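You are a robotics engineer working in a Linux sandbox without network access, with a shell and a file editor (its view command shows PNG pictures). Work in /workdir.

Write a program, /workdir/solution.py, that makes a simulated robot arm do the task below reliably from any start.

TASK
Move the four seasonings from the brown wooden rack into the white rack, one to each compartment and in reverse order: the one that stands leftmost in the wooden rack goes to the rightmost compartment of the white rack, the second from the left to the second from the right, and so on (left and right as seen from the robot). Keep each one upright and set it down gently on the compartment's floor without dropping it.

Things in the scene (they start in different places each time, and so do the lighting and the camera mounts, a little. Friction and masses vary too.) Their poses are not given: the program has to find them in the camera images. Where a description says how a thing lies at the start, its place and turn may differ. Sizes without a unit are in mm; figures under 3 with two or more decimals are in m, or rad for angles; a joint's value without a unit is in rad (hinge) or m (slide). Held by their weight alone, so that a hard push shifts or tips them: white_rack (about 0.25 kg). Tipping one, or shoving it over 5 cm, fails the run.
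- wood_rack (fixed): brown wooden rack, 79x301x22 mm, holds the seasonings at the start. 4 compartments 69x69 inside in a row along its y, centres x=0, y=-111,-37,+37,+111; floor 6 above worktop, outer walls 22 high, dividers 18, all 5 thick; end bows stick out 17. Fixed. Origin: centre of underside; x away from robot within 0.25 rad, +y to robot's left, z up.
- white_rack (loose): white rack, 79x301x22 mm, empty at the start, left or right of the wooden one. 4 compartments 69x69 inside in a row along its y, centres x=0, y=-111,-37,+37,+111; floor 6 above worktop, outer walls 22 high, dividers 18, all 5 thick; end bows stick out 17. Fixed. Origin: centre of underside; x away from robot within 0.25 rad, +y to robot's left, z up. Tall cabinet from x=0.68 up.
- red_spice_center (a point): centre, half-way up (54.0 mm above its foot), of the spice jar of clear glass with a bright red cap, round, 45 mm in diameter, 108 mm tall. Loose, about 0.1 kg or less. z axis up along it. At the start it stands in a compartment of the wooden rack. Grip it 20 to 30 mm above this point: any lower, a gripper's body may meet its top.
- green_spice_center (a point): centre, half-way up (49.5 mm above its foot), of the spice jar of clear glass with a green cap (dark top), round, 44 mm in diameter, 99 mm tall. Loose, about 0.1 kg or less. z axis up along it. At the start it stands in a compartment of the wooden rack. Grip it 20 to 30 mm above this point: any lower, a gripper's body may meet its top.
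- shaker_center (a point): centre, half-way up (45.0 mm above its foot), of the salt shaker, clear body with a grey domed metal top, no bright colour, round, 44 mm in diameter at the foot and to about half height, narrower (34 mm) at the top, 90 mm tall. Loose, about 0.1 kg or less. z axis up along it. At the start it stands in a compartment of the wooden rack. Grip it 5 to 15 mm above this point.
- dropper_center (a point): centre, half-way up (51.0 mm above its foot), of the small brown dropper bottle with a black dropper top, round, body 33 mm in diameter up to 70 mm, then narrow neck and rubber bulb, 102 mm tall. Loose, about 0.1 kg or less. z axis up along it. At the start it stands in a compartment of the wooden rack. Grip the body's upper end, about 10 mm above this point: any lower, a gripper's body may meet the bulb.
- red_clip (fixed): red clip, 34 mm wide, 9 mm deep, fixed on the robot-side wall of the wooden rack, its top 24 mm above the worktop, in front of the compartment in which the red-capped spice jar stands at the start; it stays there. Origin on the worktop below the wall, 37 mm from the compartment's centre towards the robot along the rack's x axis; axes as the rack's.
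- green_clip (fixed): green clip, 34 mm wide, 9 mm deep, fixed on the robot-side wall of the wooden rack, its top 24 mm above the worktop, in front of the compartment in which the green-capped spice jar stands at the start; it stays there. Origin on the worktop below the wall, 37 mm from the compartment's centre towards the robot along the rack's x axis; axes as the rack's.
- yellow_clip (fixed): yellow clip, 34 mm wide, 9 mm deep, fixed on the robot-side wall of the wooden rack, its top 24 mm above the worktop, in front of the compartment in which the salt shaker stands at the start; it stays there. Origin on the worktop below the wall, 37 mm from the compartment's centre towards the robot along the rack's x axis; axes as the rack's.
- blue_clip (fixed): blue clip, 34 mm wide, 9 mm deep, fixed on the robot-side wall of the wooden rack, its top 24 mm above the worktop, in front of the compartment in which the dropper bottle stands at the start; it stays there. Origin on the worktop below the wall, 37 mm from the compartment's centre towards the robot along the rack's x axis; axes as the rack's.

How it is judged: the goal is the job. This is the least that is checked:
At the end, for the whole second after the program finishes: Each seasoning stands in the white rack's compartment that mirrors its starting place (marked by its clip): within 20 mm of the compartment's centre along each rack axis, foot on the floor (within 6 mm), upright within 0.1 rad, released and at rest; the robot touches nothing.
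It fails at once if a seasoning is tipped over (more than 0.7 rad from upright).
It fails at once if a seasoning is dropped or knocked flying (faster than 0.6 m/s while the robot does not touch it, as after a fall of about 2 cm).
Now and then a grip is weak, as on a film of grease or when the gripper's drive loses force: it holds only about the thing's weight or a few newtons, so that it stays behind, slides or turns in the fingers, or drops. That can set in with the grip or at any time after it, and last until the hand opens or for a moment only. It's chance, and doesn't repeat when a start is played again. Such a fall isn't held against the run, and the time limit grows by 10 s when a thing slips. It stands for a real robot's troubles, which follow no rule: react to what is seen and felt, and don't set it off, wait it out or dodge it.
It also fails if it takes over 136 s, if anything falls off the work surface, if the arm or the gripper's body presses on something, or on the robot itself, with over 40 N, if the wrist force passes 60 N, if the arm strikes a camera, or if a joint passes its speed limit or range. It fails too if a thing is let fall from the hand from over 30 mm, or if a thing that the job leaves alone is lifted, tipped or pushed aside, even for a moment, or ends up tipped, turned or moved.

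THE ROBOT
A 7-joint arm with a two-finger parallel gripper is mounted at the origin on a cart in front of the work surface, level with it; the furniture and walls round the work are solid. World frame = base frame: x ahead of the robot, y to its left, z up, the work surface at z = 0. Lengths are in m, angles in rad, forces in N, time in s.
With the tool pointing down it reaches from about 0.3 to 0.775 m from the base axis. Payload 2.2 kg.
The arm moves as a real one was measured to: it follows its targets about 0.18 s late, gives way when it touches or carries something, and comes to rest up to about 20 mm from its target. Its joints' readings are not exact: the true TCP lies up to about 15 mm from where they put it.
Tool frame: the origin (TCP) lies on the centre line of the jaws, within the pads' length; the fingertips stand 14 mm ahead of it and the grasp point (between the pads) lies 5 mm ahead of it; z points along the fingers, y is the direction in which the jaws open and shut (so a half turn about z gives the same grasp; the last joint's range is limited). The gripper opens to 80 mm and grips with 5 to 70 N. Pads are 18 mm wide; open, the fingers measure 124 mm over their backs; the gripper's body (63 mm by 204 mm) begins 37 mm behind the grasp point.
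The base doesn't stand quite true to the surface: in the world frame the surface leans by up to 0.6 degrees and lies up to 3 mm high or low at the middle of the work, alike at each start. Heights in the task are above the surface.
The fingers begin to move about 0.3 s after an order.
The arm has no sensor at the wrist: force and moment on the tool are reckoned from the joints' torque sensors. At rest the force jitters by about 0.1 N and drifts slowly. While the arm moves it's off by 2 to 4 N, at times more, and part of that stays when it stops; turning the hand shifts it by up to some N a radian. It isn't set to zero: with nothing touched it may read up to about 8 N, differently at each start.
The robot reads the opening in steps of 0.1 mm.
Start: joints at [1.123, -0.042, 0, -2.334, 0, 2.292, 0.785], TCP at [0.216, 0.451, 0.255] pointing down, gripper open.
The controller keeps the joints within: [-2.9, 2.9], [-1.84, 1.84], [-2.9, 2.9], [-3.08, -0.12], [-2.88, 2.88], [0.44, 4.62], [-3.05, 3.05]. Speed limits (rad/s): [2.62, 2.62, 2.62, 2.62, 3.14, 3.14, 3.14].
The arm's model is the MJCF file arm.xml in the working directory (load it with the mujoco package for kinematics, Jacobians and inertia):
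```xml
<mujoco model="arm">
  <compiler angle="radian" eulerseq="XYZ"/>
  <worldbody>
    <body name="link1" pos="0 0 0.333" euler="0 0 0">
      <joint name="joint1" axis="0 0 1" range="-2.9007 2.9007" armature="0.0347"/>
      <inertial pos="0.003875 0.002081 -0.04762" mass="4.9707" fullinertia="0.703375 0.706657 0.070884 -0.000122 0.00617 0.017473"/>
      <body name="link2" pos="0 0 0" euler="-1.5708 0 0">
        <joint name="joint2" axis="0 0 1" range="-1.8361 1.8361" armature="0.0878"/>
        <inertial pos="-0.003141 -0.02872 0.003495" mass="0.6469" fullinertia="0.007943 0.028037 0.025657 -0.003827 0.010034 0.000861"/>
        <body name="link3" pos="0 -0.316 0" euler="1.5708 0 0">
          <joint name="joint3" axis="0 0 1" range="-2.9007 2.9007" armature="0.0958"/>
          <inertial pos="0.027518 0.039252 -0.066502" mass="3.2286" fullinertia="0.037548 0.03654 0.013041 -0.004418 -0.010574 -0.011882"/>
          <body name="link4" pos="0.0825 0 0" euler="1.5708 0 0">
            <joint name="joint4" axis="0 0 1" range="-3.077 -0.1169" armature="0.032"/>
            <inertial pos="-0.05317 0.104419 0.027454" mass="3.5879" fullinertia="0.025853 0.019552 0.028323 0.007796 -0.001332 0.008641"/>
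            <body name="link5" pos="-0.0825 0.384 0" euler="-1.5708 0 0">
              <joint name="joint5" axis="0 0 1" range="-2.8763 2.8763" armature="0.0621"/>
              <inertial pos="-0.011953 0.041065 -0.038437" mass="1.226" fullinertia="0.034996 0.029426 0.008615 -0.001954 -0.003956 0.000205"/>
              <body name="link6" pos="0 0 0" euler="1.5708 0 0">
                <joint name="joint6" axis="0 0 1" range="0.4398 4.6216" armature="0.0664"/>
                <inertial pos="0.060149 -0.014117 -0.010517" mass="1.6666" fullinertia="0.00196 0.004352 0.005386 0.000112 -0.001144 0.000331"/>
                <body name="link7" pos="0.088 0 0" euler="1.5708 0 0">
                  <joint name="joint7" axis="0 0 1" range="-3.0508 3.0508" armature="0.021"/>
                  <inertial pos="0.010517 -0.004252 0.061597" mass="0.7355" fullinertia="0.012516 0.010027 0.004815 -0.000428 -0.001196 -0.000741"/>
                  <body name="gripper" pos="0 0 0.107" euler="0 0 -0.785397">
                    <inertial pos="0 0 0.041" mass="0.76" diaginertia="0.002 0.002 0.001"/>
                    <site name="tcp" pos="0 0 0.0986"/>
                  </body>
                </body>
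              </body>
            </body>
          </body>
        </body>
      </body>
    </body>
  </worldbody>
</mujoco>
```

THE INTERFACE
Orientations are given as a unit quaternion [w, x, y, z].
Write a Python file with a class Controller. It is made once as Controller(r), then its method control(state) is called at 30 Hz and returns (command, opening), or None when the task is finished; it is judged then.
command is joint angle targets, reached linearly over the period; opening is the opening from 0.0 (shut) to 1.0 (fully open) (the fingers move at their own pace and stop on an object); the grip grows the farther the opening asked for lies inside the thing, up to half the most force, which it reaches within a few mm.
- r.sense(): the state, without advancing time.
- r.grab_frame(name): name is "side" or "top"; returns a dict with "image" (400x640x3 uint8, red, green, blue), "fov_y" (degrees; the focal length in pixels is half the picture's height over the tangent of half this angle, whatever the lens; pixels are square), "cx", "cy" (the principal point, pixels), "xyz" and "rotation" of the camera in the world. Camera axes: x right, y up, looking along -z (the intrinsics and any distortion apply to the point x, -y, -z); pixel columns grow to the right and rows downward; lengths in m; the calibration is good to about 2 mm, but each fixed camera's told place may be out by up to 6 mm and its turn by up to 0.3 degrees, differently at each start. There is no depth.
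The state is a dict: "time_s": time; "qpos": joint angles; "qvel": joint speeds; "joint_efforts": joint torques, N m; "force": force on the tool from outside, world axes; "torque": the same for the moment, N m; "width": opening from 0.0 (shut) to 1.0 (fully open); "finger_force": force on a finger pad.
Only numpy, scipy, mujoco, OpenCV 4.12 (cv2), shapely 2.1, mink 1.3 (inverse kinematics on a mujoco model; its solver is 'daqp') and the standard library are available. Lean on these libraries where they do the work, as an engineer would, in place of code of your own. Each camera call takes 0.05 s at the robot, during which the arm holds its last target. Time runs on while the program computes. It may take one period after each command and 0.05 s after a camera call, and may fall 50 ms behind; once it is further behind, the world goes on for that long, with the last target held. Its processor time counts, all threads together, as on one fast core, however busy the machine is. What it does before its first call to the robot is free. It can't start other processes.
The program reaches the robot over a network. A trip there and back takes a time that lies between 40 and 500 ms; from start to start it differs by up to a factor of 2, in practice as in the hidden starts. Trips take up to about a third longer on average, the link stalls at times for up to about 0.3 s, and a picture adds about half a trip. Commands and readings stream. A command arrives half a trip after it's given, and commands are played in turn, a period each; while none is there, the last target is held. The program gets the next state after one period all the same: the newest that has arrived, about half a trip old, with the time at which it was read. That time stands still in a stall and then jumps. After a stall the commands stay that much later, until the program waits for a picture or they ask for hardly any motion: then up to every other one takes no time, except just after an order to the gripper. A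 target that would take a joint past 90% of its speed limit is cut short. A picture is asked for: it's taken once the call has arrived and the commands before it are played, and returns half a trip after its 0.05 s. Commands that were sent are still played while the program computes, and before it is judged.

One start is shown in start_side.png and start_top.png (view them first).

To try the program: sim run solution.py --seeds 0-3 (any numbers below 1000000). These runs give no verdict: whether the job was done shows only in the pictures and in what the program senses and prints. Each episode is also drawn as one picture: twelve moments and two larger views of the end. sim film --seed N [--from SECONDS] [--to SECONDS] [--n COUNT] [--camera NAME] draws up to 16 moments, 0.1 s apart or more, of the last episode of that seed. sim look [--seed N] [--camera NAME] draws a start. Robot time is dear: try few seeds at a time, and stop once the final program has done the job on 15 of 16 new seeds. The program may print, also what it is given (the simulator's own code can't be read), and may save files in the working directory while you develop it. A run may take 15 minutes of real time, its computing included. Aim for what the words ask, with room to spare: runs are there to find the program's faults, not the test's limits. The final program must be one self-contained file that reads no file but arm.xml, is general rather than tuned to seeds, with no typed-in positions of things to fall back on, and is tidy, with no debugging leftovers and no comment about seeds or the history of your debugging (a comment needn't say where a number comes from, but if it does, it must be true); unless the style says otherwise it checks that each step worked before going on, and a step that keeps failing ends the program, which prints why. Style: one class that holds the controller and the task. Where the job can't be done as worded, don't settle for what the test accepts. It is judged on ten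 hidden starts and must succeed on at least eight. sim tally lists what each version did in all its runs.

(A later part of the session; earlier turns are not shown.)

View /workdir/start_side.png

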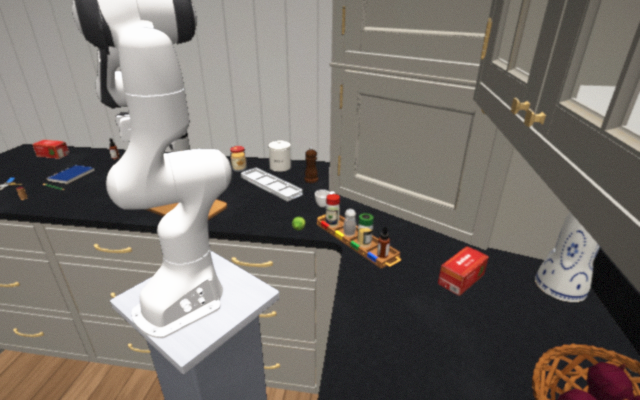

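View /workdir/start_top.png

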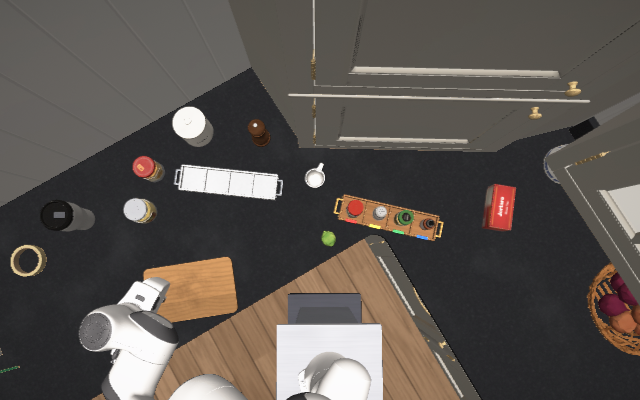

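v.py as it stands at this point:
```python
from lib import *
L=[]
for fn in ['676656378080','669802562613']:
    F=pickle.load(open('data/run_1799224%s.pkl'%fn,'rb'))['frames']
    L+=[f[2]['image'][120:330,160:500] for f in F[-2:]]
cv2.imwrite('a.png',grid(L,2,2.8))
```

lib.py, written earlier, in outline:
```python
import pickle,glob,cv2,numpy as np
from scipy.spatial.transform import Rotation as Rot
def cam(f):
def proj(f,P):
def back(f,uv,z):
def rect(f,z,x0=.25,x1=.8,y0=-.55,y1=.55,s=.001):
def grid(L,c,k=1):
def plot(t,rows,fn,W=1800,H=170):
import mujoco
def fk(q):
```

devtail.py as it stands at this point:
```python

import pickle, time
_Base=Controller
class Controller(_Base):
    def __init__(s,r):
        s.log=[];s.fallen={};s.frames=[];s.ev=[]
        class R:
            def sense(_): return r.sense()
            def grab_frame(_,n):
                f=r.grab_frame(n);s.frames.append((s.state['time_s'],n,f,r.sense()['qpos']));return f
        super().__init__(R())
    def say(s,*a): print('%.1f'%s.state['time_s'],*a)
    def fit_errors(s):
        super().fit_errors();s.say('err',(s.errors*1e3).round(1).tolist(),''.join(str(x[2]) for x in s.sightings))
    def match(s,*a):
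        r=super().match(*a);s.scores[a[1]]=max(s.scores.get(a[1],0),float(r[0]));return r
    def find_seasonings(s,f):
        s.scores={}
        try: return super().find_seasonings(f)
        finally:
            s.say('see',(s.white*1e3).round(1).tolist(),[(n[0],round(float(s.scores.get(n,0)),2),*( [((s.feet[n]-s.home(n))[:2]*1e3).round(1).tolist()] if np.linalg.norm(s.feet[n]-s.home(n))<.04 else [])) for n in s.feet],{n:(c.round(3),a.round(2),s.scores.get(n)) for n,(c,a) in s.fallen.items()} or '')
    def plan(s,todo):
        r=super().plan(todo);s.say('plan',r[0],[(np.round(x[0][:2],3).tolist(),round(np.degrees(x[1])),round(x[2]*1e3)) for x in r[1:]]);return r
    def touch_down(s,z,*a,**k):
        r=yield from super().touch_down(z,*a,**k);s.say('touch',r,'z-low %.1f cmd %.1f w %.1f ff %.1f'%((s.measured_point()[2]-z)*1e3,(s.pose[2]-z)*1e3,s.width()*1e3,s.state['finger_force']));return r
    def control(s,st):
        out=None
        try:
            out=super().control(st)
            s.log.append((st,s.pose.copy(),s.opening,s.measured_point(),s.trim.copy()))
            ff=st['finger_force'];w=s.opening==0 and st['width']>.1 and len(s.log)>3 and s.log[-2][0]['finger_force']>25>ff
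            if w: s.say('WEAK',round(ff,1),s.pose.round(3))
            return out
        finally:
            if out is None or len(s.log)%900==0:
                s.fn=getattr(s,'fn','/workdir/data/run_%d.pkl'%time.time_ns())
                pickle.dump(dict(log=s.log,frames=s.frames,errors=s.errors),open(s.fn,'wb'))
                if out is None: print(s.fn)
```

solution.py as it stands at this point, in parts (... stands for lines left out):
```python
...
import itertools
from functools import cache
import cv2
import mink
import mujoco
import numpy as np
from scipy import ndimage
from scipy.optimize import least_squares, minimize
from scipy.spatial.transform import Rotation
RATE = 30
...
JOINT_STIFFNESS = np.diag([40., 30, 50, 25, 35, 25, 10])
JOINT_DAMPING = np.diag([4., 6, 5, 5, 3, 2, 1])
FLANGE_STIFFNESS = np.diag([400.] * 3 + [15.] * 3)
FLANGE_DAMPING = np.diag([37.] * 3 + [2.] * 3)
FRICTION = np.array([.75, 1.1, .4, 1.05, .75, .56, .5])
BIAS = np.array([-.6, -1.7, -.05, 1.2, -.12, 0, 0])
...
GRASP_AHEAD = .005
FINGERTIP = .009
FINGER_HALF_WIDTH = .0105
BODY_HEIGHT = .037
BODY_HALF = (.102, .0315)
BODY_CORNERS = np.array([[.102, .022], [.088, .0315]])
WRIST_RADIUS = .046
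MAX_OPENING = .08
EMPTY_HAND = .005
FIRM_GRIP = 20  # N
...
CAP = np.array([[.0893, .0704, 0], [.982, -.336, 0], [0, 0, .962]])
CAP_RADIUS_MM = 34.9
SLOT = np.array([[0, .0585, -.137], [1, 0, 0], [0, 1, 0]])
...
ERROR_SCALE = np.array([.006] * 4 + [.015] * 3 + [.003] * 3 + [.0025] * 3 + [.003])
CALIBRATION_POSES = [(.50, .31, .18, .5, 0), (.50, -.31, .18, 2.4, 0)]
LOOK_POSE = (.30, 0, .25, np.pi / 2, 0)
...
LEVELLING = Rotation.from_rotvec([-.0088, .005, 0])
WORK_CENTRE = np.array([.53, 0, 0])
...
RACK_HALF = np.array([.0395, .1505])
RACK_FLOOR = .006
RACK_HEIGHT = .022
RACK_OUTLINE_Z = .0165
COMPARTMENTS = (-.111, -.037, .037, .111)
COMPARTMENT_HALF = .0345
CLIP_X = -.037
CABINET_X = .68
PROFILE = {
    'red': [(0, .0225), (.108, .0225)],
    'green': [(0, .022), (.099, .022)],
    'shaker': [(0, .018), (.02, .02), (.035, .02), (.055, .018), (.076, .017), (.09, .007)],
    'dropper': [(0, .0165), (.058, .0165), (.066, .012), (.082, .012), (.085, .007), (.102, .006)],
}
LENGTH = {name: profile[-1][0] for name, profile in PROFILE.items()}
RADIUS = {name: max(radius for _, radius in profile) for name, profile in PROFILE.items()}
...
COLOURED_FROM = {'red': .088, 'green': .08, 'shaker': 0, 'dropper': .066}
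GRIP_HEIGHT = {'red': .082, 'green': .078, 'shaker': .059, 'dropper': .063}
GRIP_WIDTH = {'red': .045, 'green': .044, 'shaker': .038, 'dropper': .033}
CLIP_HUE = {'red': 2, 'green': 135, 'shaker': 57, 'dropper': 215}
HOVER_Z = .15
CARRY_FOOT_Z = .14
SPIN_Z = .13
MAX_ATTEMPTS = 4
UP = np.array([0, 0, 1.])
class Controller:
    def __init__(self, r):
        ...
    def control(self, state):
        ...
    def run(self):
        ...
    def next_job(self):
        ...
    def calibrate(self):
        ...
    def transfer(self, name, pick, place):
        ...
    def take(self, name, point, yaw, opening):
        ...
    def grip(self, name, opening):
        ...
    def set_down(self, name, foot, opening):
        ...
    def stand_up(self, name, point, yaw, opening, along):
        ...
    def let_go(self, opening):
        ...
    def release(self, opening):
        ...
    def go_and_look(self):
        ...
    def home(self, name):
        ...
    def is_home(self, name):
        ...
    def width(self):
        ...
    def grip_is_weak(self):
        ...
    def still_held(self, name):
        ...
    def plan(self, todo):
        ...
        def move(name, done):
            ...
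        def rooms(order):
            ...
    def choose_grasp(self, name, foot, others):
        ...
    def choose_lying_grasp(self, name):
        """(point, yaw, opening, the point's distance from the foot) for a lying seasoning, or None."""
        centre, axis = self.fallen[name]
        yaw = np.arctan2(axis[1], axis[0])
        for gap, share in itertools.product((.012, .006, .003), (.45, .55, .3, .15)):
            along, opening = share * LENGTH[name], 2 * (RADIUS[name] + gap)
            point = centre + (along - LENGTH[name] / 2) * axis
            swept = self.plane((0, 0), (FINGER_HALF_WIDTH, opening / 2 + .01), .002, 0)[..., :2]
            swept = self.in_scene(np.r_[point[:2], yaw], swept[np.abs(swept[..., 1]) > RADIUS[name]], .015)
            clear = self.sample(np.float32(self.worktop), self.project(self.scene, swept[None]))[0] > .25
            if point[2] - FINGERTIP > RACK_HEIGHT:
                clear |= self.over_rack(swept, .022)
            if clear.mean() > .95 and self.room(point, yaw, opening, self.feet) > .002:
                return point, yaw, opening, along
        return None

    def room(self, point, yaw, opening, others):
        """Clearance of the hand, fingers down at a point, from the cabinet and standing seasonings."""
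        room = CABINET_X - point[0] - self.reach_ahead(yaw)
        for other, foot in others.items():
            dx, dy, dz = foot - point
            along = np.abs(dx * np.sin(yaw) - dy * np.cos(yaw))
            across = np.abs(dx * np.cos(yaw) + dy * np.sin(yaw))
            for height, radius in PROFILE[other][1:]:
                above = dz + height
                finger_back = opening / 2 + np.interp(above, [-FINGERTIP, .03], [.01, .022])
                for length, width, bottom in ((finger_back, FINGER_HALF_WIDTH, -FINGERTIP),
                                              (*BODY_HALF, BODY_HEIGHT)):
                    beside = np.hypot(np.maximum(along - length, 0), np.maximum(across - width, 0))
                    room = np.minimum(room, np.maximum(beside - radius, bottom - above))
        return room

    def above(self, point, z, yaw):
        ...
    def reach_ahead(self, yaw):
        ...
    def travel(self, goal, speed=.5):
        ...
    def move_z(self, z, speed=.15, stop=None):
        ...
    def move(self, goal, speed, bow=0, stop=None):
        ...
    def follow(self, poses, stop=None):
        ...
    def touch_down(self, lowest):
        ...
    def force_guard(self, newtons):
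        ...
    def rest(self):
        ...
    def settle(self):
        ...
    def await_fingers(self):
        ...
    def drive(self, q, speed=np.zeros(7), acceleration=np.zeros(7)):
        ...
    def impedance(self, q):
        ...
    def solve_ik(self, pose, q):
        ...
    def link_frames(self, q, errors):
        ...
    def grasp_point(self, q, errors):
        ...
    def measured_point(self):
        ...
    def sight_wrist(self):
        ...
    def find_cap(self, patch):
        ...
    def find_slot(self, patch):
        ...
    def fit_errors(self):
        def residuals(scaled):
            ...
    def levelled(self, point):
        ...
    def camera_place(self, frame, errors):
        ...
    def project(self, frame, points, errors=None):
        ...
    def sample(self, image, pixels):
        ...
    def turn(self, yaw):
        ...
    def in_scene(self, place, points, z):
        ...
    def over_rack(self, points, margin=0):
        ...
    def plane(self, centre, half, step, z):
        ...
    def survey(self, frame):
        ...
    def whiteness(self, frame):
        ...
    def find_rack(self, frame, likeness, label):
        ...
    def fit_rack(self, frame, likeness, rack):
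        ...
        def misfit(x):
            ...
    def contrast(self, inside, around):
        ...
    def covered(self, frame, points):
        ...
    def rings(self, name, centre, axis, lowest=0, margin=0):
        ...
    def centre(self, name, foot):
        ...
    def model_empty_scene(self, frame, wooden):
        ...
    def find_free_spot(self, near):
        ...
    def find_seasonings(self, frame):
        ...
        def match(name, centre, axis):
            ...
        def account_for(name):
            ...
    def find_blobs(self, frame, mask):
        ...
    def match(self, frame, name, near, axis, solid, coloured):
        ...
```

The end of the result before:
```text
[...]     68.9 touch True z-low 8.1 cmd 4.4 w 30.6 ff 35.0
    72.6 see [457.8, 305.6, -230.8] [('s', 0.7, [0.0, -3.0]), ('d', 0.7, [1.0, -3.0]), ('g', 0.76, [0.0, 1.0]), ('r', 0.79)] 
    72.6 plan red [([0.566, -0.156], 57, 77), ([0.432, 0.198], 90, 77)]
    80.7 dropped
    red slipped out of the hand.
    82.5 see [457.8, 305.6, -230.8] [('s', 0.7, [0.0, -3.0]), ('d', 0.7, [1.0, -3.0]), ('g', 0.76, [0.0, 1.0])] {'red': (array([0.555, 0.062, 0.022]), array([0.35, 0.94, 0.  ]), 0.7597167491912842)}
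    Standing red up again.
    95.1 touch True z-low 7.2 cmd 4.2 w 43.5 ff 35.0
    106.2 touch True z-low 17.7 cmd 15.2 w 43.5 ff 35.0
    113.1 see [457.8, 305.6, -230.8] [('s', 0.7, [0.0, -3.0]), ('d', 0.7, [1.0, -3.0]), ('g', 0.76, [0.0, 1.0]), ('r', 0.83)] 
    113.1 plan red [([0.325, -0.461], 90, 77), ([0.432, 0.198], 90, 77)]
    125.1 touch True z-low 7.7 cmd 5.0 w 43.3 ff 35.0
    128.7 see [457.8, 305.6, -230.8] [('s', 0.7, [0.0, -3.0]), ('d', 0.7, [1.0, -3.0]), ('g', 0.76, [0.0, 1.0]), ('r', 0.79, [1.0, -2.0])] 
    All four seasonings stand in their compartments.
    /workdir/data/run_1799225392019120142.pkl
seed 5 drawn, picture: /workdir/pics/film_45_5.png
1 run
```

```bash
cd /workdir; md5sum solution.py; sim run solution.py --seeds 100-107
```

```text
a303d71a9cc6fbb9307739d427215ae6  solution.py
seed 100: ran (72.42 s, 0.47 s of it while the program computed)
  peaks (forces smoothed over 0.04 s; joint_speed as a share of its limit): {'wrist_N': 4.15, 'joint_speed': 0.71}
  printed:
    All four seasonings stand in their compartments.
seed 101: ran (76.23 s, 0.43 s of it while the program computed)
  peaks (forces smoothed over 0.04 s; joint_speed as a share of its limit): {'wrist_N': 5.15, 'joint_speed': 0.73}
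  printed:
    Poor grip on green: 43 mm, 12 N.
    Poor grip on shaker: 35 mm, 5 N.
    All four seasonings stand in their compartments.
seed 102: ran (96.57 s, 0.57 s of it while the program computed)
  peaks (forces smoothed over 0.04 s; joint_speed as a share of its limit): {'wrist_N': 6.1, 'joint_speed': 0.71}
  printed:
    The grip on red gave way while lifting: putting it back.
    The grip on red gave way while lifting: putting it back.
    All four seasonings stand in their compartments.
seed 103: ran (72.39 s, 0.5 s of it while the program computed)
  peaks (forces smoothed over 0.04 s; joint_speed as a share of its limit): {'wrist_N': 4.51, 'joint_speed': 0.71}
  printed:
    All four seasonings stand in their compartments.
seed 104: ran (76.63 s, 0.46 s of it while the program computed)
  peaks (forces smoothed over 0.04 s; joint_speed as a share of its limit): {'wrist_N': 3.59, 'joint_speed': 0.71}
  printed:
    Poor grip on red: 44 mm, 8 N.
    All four seasonings stand in their compartments.
seed 105: ran (74.62 s, 0.47 s of it while the program computed)
  peaks (forces smoothed over 0.04 s; joint_speed as a share of its limit): {'wrist_N': 4.82, 'joint_speed': 0.71}
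  printed:
    All four seasonings stand in their compartments.
seed 106: ran (71.92 s, 0.46 s of it while the program computed)
  peaks (forces smoothed over 0.04 s; joint_speed as a share of its limit): {'wrist_N': 3.99, 'joint_speed': 0.74}
  printed:
    All four seasonings stand in their compartments.
seed 107: ran (74.64 s, 0.43 s of it while the program computed)
  peaks (forces smoothed over 0.04 s; joint_speed as a share of its limit): {'wrist_N': 6.59, 'joint_speed': 0.72}
  printed:
    All four seasonings stand in their compartments.
seed 100 drawn, picture: /workdir/pics/film_53_100.png
seed 101 drawn, picture: /workdir/pics/film_53_101.png
seed 102 drawn, picture: /workdir/pics/film_53_102.png
seed 103 drawn, picture: /workdir/pics/film_53_103.png
seed 104 drawn, picture: /workdir/pics/film_53_104.png
seed 105 drawn, picture: /workdir/pics/film_53_105.png
seed 106 drawn, picture: /workdir/pics/film_53_106.png
seed 107 drawn, picture: /workdir/pics/film_53_107.png
8 run
```

```bash
cd /workdir; sim run solution.py --seeds 108-115; cat > v.py <<'E'
import cv2,glob,numpy as np
L=[]
for s in range(100,116):
    im=cv2.imread(sorted(glob.glob('pics/film_*_%d.png'%s))[-1]);c=cv2.resize(im[675+150:675+290,120:500],None,fx=1.65,fy=1.65,interpolation=cv2.INTER_CUBIC);cv2.putText(c,str(s),(3,20),0,.7,(0,255,255),2);L.append(c)
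L+=[L[0]*0]*2
cv2.imwrite('a.png',np.vstack([np.hstack(L[i:i+3]) for i in range(0,18,3)]))
E
python v.py
```

View /workdir/a.png

```text
seed 108: ran (75.68 s, 0.43 s of it while the program computed)
  peaks (forces smoothed over 0.04 s; joint_speed as a share of its limit): {'wrist_N': 4.13, 'joint_speed': 0.71}
  printed:
    All four seasonings stand in their compartments.
seed 109: ran (75.56 s, 0.49 s of it while the program computed)
  peaks (forces smoothed over 0.04 s; joint_speed as a share of its limit): {'wrist_N': 5.94, 'joint_speed': 0.71}
  printed:
    Poor grip on shaker: 35 mm, 8 N.
    All four seasonings stand in their compartments.
seed 110: ran (74.81 s, 0.46 s of it while the program computed)
  peaks (forces smoothed over 0.04 s; joint_speed as a share of its limit): {'wrist_N': 3.55, 'joint_speed': 0.71}
  printed:
    All four seasonings stand in their compartments.
seed 111: ran (73.63 s, 0.42 s of it while the program computed)
  peaks (forces smoothed over 0.04 s; joint_speed as a share of its limit): {'wrist_N': 4.2, 'joint_speed': 0.71}
  printed:
    All four seasonings stand in their compartments.
seed 112: ran (73.43 s, 0.46 s of it while the program computed)
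  peaks (forces smoothed over 0.04 s; joint_speed as a share of its limit): {'wrist_N': 6.81, 'joint_speed': 0.71}
  printed:
    All four seasonings stand in their compartments.
seed 113: ran (72.39 s, 0.68 s of it while the program computed)
  peaks (forces smoothed over 0.04 s; joint_speed as a share of its limit): {'wrist_N': 3.31, 'joint_speed': 0.71}
  printed:
    All four seasonings stand in their compartments.
seed 114: ran (70.58 s, 0.52 s of it while the program computed)
  peaks (forces smoothed over 0.04 s; joint_speed as a share of its limit): {'wrist_N': 4.42, 'joint_speed': 0.71}
  printed:
    All four seasonings stand in their compartments.
seed 115: ran (72.17 s, 0.84 s of it while the program computed)
  peaks (forces smoothed over 0.04 s; joint_speed as a share of its limit): {'wrist_N': 4.04, 'joint_speed': 0.73}
  printed:
    All four seasonings stand in their compartments.
seed 108 drawn, picture: /workdir/pics/film_61_108.png
seed 109 drawn, picture: /workdir/pics/film_61_109.png
seed 110 drawn, picture: /workdir/pics/film_61_110.png
seed 111 drawn, picture: /workdir/pics/film_61_111.png
seed 112 drawn, picture: /workdir/pics/film_61_112.png
seed 113 drawn, picture: /workdir/pics/film_61_113.png
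seed 114 drawn, picture: /workdir/pics/film_61_114.png
seed 115 drawn, picture: /workdir/pics/film_61_115.png
8 run
```

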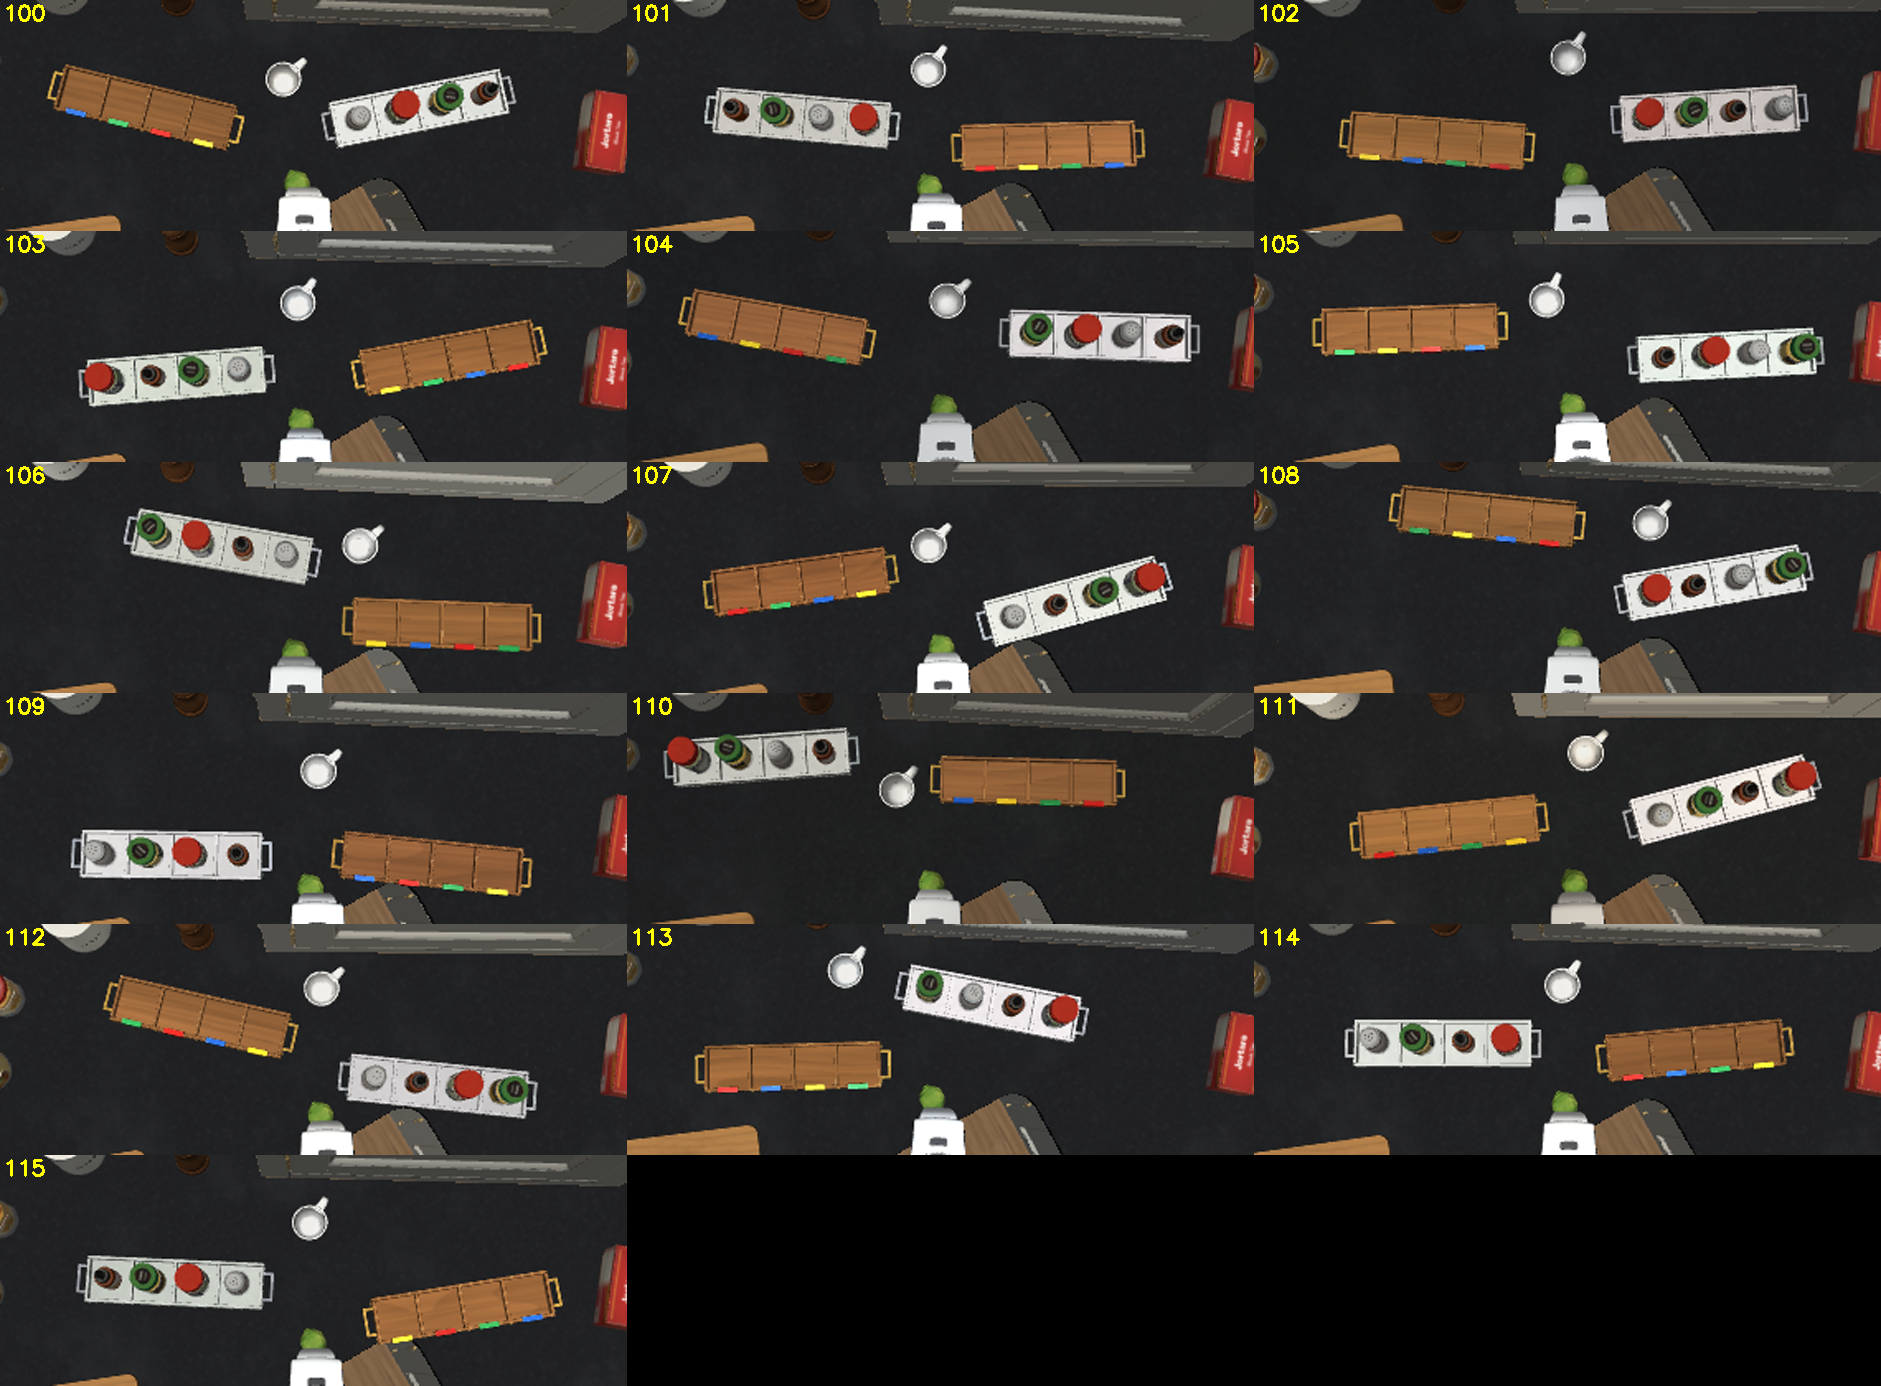

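```bash
cd /workdir; sim tally | tail -30; md5sum solution.py; mkdir -p dev; for f in *.py; do [ $f = solution.py ] || mv $f dev/; done; rm -rf o1 o2 o3 out.txt [abcd].png __pycache__; mv data dev/; ls; grep -nE "seed|pickle|open\(" solution.py
```

```text
versions 1-5: 25 runs
version 6, dev.py: 1 runs, on seeds 9; peak wrist force 2 N, highest fall 0 mm, largest shift of a thing to be left alone 0 mm
version 7, dev.py: 6 runs, on seeds 2-7; peak wrist force 7 N, highest fall 0 mm, largest shift of a thing to be left alone 0 mm
version 8, dev.py: 1 runs, on seeds 1; peak wrist force 3 N, highest fall 0 mm, largest shift of a thing to be left alone 0 mm
version 9, dev.py: 4 runs, on seeds 10-13; peak wrist force 6 N, highest fall 0 mm, largest shift of a thing to be left alone 0 mm
version 10, drop.py: 1 runs, on seeds 0; peak wrist force 3 N, highest fall 93 mm, largest shift of a thing to be left alone 0 mm
version 11, drop.py: 1 runs, on seeds 0; peak wrist force 9 N, highest fall 90 mm, largest shift of a thing to be left alone 0 mm
version 12, drop2.py: 2 runs, on seeds 1,7; peak wrist force 11 N, highest fall 104 mm, largest shift of a thing to be left alone 0 mm
version 13, drop.py: 1 runs, on seeds 0; peak wrist force 9 N, highest fall 80 mm, largest shift of a thing to be left alone 0 mm
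version 14, drop.py: 1 runs, on seeds 1; peak wrist force 5 N, highest fall 104 mm, largest shift of a thing to be left alone 8 mm
version 15, drop2.py: 1 runs, on seeds 2; peak wrist force 4 N, highest fall 115 mm, largest shift of a thing to be left alone 1 mm
version 16, drop3.py: 1 runs, on seeds 5; peak wrist force 5 N, highest fall 97 mm, largest shift of a thing to be left alone 0 mm
version 17, solution.py as it stands: 16 runs, on seeds 100-115; peak wrist force 7 N, highest fall 0 mm, largest shift of a thing to be left alone 0 mm
a303d71a9cc6fbb9307739d427215ae6  solution.py
arm.xml
dev
pics
solution.py
start_side.png
start_top.png
```

```bash
cd /workdir; PYTHONPATH=dev python -B - <<'E'
from lib import *
for t,n,f,q in pickle.load(open('dev/data/run_1799225393291800993.pkl','rb'))['frames'][3:]:
    im=rect(f,.04,.56,.67,-.05,.06);k,l,st,c=cv2.connectedComponentsWithStats(np.uint8(im.min(2)>150));i=1+st[1:,4].argmax();print(round(t,1),c[i].round(1),st[i,4])
E
```

```text
Traceback (most recent call last):
  File "<stdin>", line 1, in <module>
  File "/workdir/dev/lib.py", line 1, in <module>
    import pickle,glob,cv2,numpy as np
ModuleNotFoundError: No module named 'cv2'
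```

```bash
cd /workdir; PYTHONPATH=dev:$PYTHONPATH python -B - <<'E'
from lib import *
for t,n,f,q in pickle.load(open('dev/data/run_1799225393291800993.pkl','rb'))['frames'][3:]:
    im=rect(f,.04,.56,.67,-.05,.06);k,l,st,c=cv2.connectedComponentsWithStats(np.uint8(im.min(2)>150));i=1+st[1:,4].argmax();print(round(t,1),c[i].round(1),st[i,4])
E
```

```text
6.5 [48.9 60.4] 3037
26.0 [48.9 60.4] 3085
41.4 [48.9 60.3] 3133
51.9 [48.9 60.3] 3115
82.9 [48.  52.3] 3185
97.4 [48.  52.2] 3203
113.7 [48.  52.1] 3225
```

```bash
cd /workdir; python - <<'E'
s=open('solution.py').read()
a=s.index("            swept = self.plane(");b=s.index("                return point, yaw, opening, along")
s=s[:a]+'''            # The thin tips must miss the racks' walls, and the whole fingers anything taller.
            tips, bare = self.beside(name, point, yaw, (FINGER_HALF_WIDTH, opening / 2 + .01), .015)
            if point[2] - FINGERTIP > RACK_HEIGHT:
                bare |= self.over_rack(tips, .022)
            fingers, free = self.beside(name, point, yaw, (FINGER_HALF_WIDTH + .004, opening / 2 + .026), .04)
            free |= self.over_rack(fingers, .025)
            if bare.mean() > .95 and free.all() and self.room(point, yaw, opening, self.feet) > .002:
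'''+s[b:]
s=s.replace('''    def room(self''','''    def beside(self, name, point, yaw, half, z):
        """Points of a rectangle on both sides of a lying seasoning, and which of them show bare worktop."""
        local = self.plane((0, 0), half, .002, 0)[..., :2]
        points = self.in_scene(np.r_[point[:2], yaw], local[np.abs(local[..., 1]) > RADIUS[name]], z)
        return points, self.sample(np.float32(self.worktop), self.project(self.scene, points[None]))[0] > .25

    def room(self''')
open('solution.py','w').write(s)
E
PYTHONPATH=dev:$PYTHONPATH python -B - <<'E'
from lib import *
import solution as S
for fn,n,c0,a in (('5393291800993','dropper',(.574,.05,.0165),(.87,.5)),('5395055025165','shaker',(.546,-.096,.02),(.21,-.98)),('5392019120142','red',(.555,.062,.0225),(.35,.94)),('4678715738090','green',(.494,-.009,.038),(-.99,-.14))):
    D=pickle.load(open('dev/data/run_179922%s.pkl'%fn,'rb'));c=S.Controller(None);c.errors=D['errors'];c.survey(D['frames'][3][2]);c.feet={};c.fallen={n:(np.array(c0),np.r_[a,0])};print(n,c.choose_lying_grasp(n))
E
(cat solution.py dev/devtail.py dev/droptail.py; echo "DROP='dropper';FRAC=.1") | sed 's#/workdir/data/#/workdir/dev/data/#' > drop.py; sim run drop.py --seeds 1 | grep -vE " err | see .*\] $"; mv drop.py dev/; sim tally | tail -2
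```

```text
dropper (array([0.543, 0.032, 0.017]), np.float64(0.5216182970963865), 0.057, 0.015299999999999998)
shaker (array([ 0.545, -0.092,  0.02 ]), np.float64(-1.35970299357215), 0.064, 0.0405)
red (array([0.553, 0.057, 0.022]), np.float64(1.2143593745747001), 0.069, 0.0486)
green (array([ 0.499, -0.008,  0.038]), np.float64(-3.0011100251993956), 0.068, 0.044550000000000006)
seed 1: ran (68.69 s, 1.07 s of it while the program computed)
  peaks (forces smoothed over 0.04 s; joint_speed as a share of its limit): {'wrist_N': 3.93, 'joint_speed': 0.71}
  printed:
    10.2 touch True z-low 18.0 cmd 15.0 w 0.4 ff 1.6
    10.8 plan green [([0.515, -0.348], 90, 76), ([0.507, 0.37], 90, 76)]
    22.3 touch True z-low 8.2 cmd 5.0 w 42.1 ff 35.0
    25.8 plan red [([0.499, -0.272], 90, 77), ([0.503, 0.296], 90, 77)]
    38.5 touch True z-low 8.5 cmd 5.6 w 43.1 ff 35.0
    41.9 plan dropper [([0.481, -0.202], 90, 65), ([0.5, 0.222], 90, 65)]
    50.2 dropped
    dropper slipped out of the hand.
    52.2 see [501.7, 259.0, -45.4] [('g', 0.76, [1.0, 1.0]), ('r', 0.77, [1.0, -2.0]), ('s', 0.81)] {'dropper': (array([0.594, 0.053, 0.016]), array([0.72, 0.69, 0.  ]), 0.6746180057525635)}
    52.2 plan shaker [([0.464, -0.124], 90, 70), ([0.497, 0.148], 90, 70)]
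    63.6 touch True z-low 9.0 cmd 4.4 w 34.3 ff 34.6
    66.9 see [501.7, 259.0, -45.4] [('g', 0.75, [1.0, 1.0]), ('r', 0.76, [1.0, -2.0]), ('s', 0.85, [0.0, 2.0])] {'dropper': (array([0.593, 0.054, 0.016]), array([0.72, 0.69, 0.  ]), 0.6712073087692261)}
    Giving up: the hand has no room to pick up the fallen dropper
    /workdir/dev/data/run_1799226615694491231.pkl
seed 1 drawn, picture: /workdir/pics/film_62_1.png
1 run
version 18, drop.py: 1 runs, on seeds 1; peak wrist force 4 N, highest fall 116 mm, largest shift of a thing to be left alone 0 mm
The program as it stands hasn't run.
```

```bash
cd /workdir; sim run solution.py --seeds 200-207 | grep -v drawn;  sim run solution.py --seeds 208-215 | grep -v drawn; sim tally | tail -2; python - <<'E'
import cv2,glob,numpy as np
L=[]
for s in range(200,216):
    im=cv2.imread(sorted(glob.glob('pics/film_*_%d.png'%s))[-1]);c=cv2.resize(im[675+150:675+290,120:500],None,fx=1.65,fy=1.65,interpolation=cv2.INTER_CUBIC);cv2.putText(c,str(s),(3,20),0,.7,(0,255,255),2);L.append(c)
L+=[L[0]*0]*2
cv2.imwrite('dev/ends.png',np.vstack([np.hstack(L[i:i+3]) for i in range(0,18,3)]))
E
```

View /workdir/dev/ends.png

```text
seed 200: ran (73.75 s, 0.71 s of it while the program computed)
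  peaks (forces smoothed over 0.04 s; joint_speed as a share of its limit): {'wrist_N': 4.3, 'joint_speed': 0.71}
  printed:
    All four seasonings stand in their compartments.
seed 201: ran (72.63 s, 0.65 s of it while the program computed)
  peaks (forces smoothed over 0.04 s; joint_speed as a share of its limit): {'wrist_N': 4.13, 'joint_speed': 0.71}
  printed:
    Poor grip on green: 43 mm, 3 N.
    All four seasonings stand in their compartments.
seed 202: ran (72.43 s, 0.7 s of it while the program computed)
  peaks (forces smoothed over 0.04 s; joint_speed as a share of its limit): {'wrist_N': 4.6, 'joint_speed': 0.71}
  printed:
    All four seasonings stand in their compartments.
seed 203: ran (73.52 s, 0.72 s of it while the program computed)
  peaks (forces smoothed over 0.04 s; joint_speed as a share of its limit): {'wrist_N': 4.51, 'joint_speed': 0.71}
  printed:
    Poor grip on dropper: 32 mm, 3 N.
    All four seasonings stand in their compartments.
seed 204: ran (74.73 s, 0.8 s of it while the program computed)
  peaks (forces smoothed over 0.04 s; joint_speed as a share of its limit): {'wrist_N': 6.17, 'joint_speed': 0.71}
  printed:
    All four seasonings stand in their compartments.
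seed 205: ran (76.33 s, 0.76 s of it while the program computed)
  peaks (forces smoothed over 0.04 s; joint_speed as a share of its limit): {'wrist_N': 6.83, 'joint_speed': 0.71}
  printed:
    All four seasonings stand in their compartments.
seed 206: ran (71.48 s, 0.73 s of it while the program computed)
  peaks (forces smoothed over 0.04 s; joint_speed as a share of its limit): {'wrist_N': 4.26, 'joint_speed': 0.71}
  printed:
    All four seasonings stand in their compartments.
seed 207: ran (71.92 s, 0.72 s of it while the program computed)
  peaks (forces smoothed over 0.04 s; joint_speed as a share of its limit): {'wrist_N': 4.01, 'joint_speed': 0.73}
  printed:
    All four seasonings stand in their compartments.
8 run
seed 208: ran (72.58 s, 0.52 s of it while the program computed)
  peaks (forces smoothed over 0.04 s; joint_speed as a share of its limit): {'wrist_N': 3.72, 'joint_speed': 0.72}
  printed:
    All four seasonings stand in their compartments.
seed 209: ran (72.33 s, 0.51 s of it while the program computed)
  peaks (forces smoothed over 0.04 s; joint_speed as a share of its limit): {'wrist_N': 5.58, 'joint_speed': 0.71}
  printed:
    All four seasonings stand in their compartments.
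seed 210: ran (76.39 s, 0.65 s of it while the program computed)
  peaks (forces smoothed over 0.04 s; joint_speed as a share of its limit): {'wrist_N': 4.63, 'joint_speed': 0.71}
  printed:
    Poor grip on red: 44 mm, 4 N.
    All four seasonings stand in their compartments.
seed 211: ran (71.85 s, 0.61 s of it while the program computed)
  peaks (forces smoothed over 0.04 s; joint_speed as a share of its limit): {'wrist_N': 4.4, 'joint_speed': 0.71}
  printed:
    All four seasonings stand in their compartments.
seed 212: ran (84.41 s, 0.65 s of it while the program computed)
  peaks (forces smoothed over 0.04 s; joint_speed as a share of its limit): {'wrist_N': 7.22, 'joint_speed': 0.71}
  printed:
    The grip on shaker gave way while lifting: putting it back.
    All four seasonings stand in their compartments.
seed 213: ran (84.92 s, 0.56 s of it while the program computed)
  peaks (forces smoothed over 0.04 s; joint_speed as a share of its limit): {'wrist_N': 4.19, 'joint_speed': 0.71}
  printed:
    The grip on shaker gave way while lifting: putting it back.
    All four seasonings stand in their compartments.
seed 214: ran (75.86 s, 0.58 s of it while the program computed)
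  peaks (forces smoothed over 0.04 s; joint_speed as a share of its limit): {'wrist_N': 7.39, 'joint_speed': 0.71}
  printed:
    All four seasonings stand in their compartments.
seed 215: ran (75.24 s, 0.48 s of it while the program computed)
  peaks (forces smoothed over 0.04 s; joint_speed as a share of its limit): {'wrist_N': 4.47, 'joint_speed': 0.71}
  printed:
    All four seasonings stand in their compartments.
8 run
version 18, drop.py: 1 runs, on seeds 1; peak wrist force 4 N, highest fall 116 mm, largest shift of a thing to be left alone 0 mm
version 19, solution.py as it stands: 16 runs, on seeds 200-215; peak wrist force 7 N, highest fall 0 mm, largest shift of a thing to be left alone 0 mm
```

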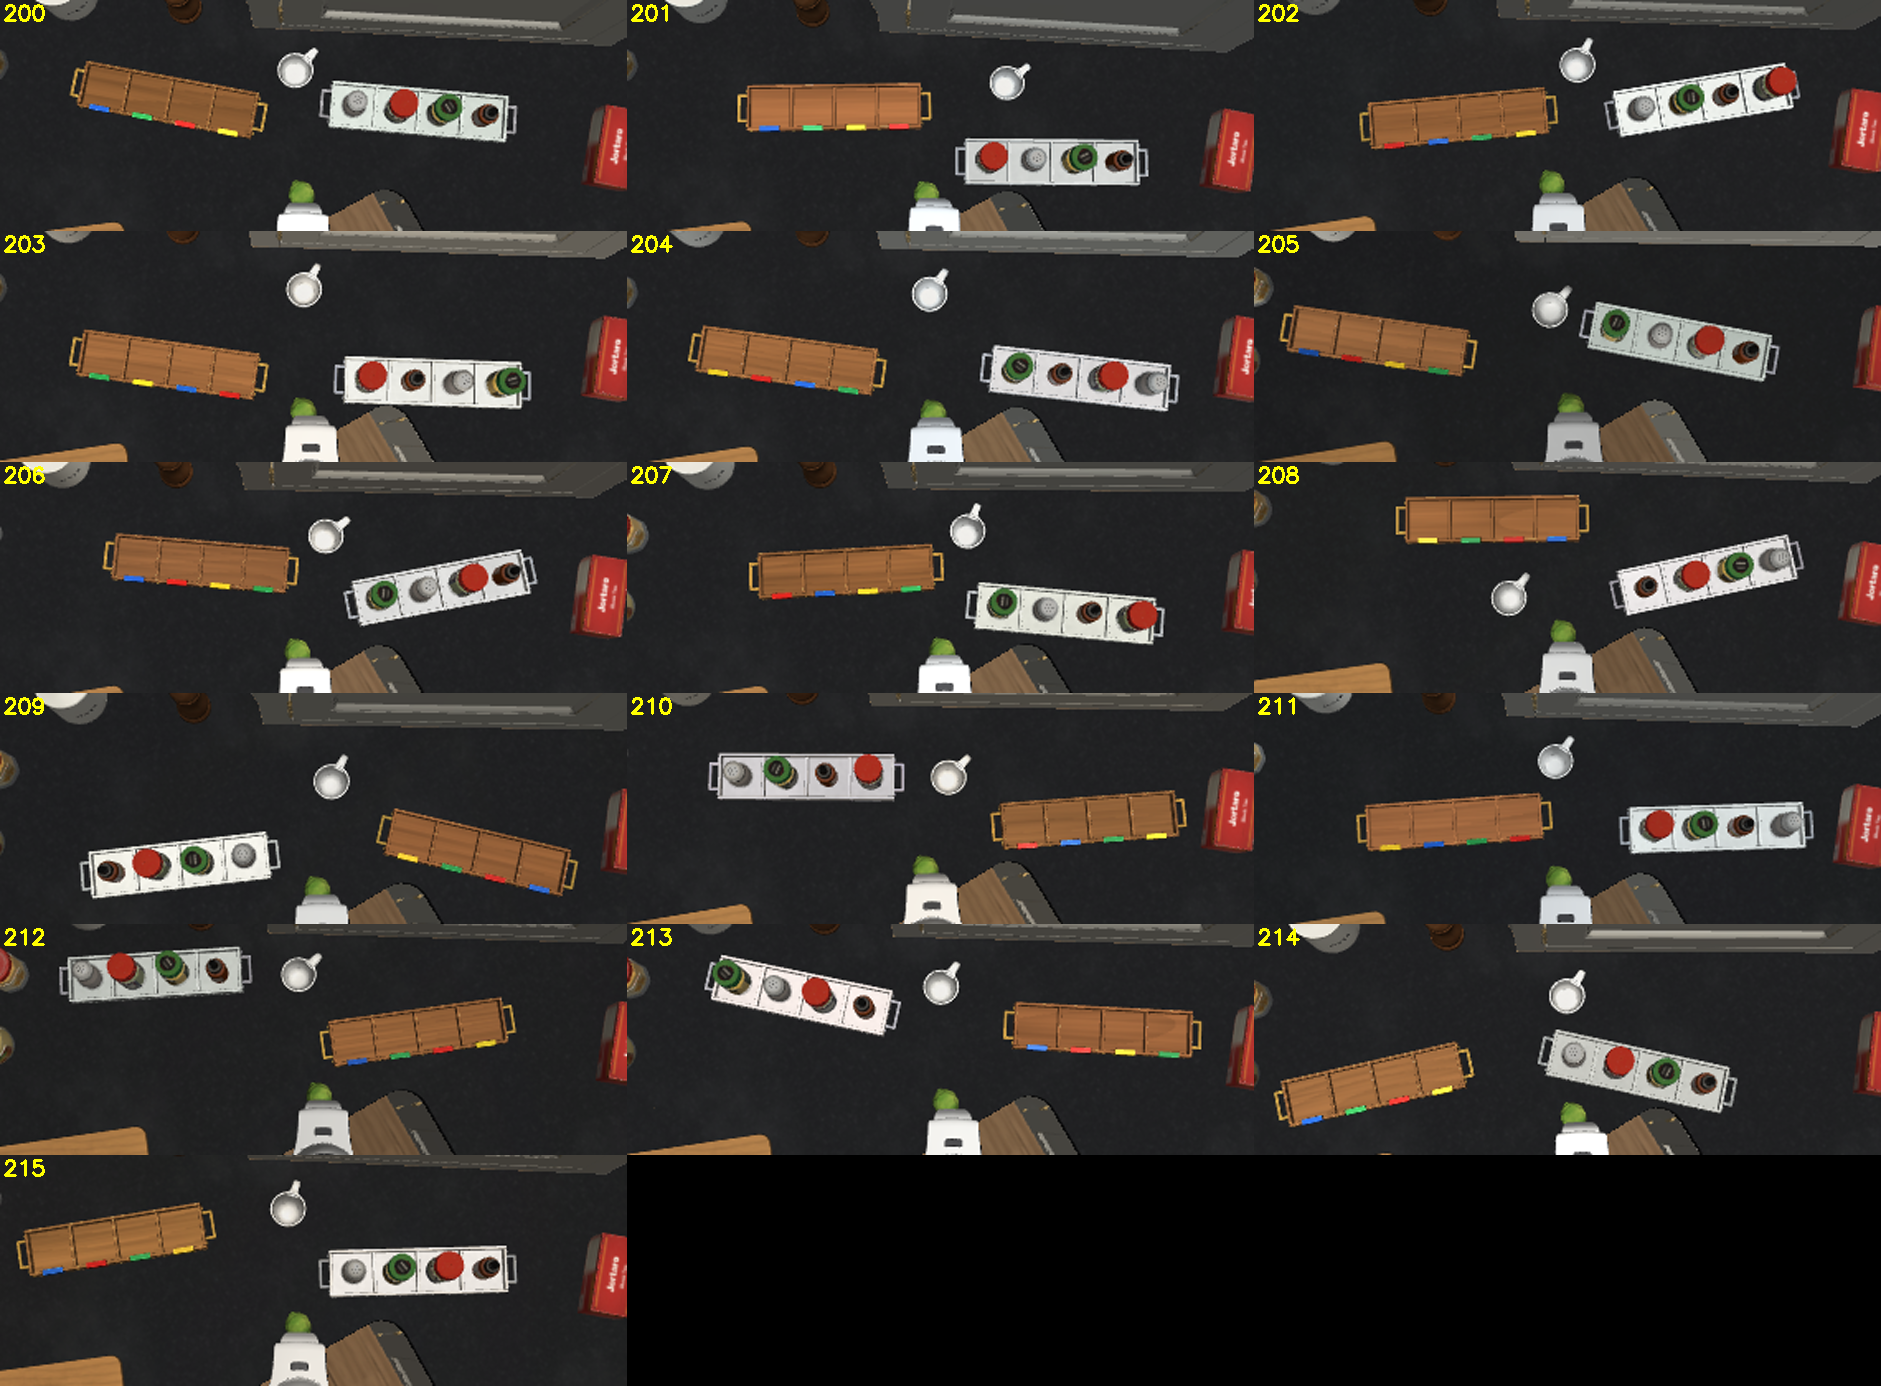

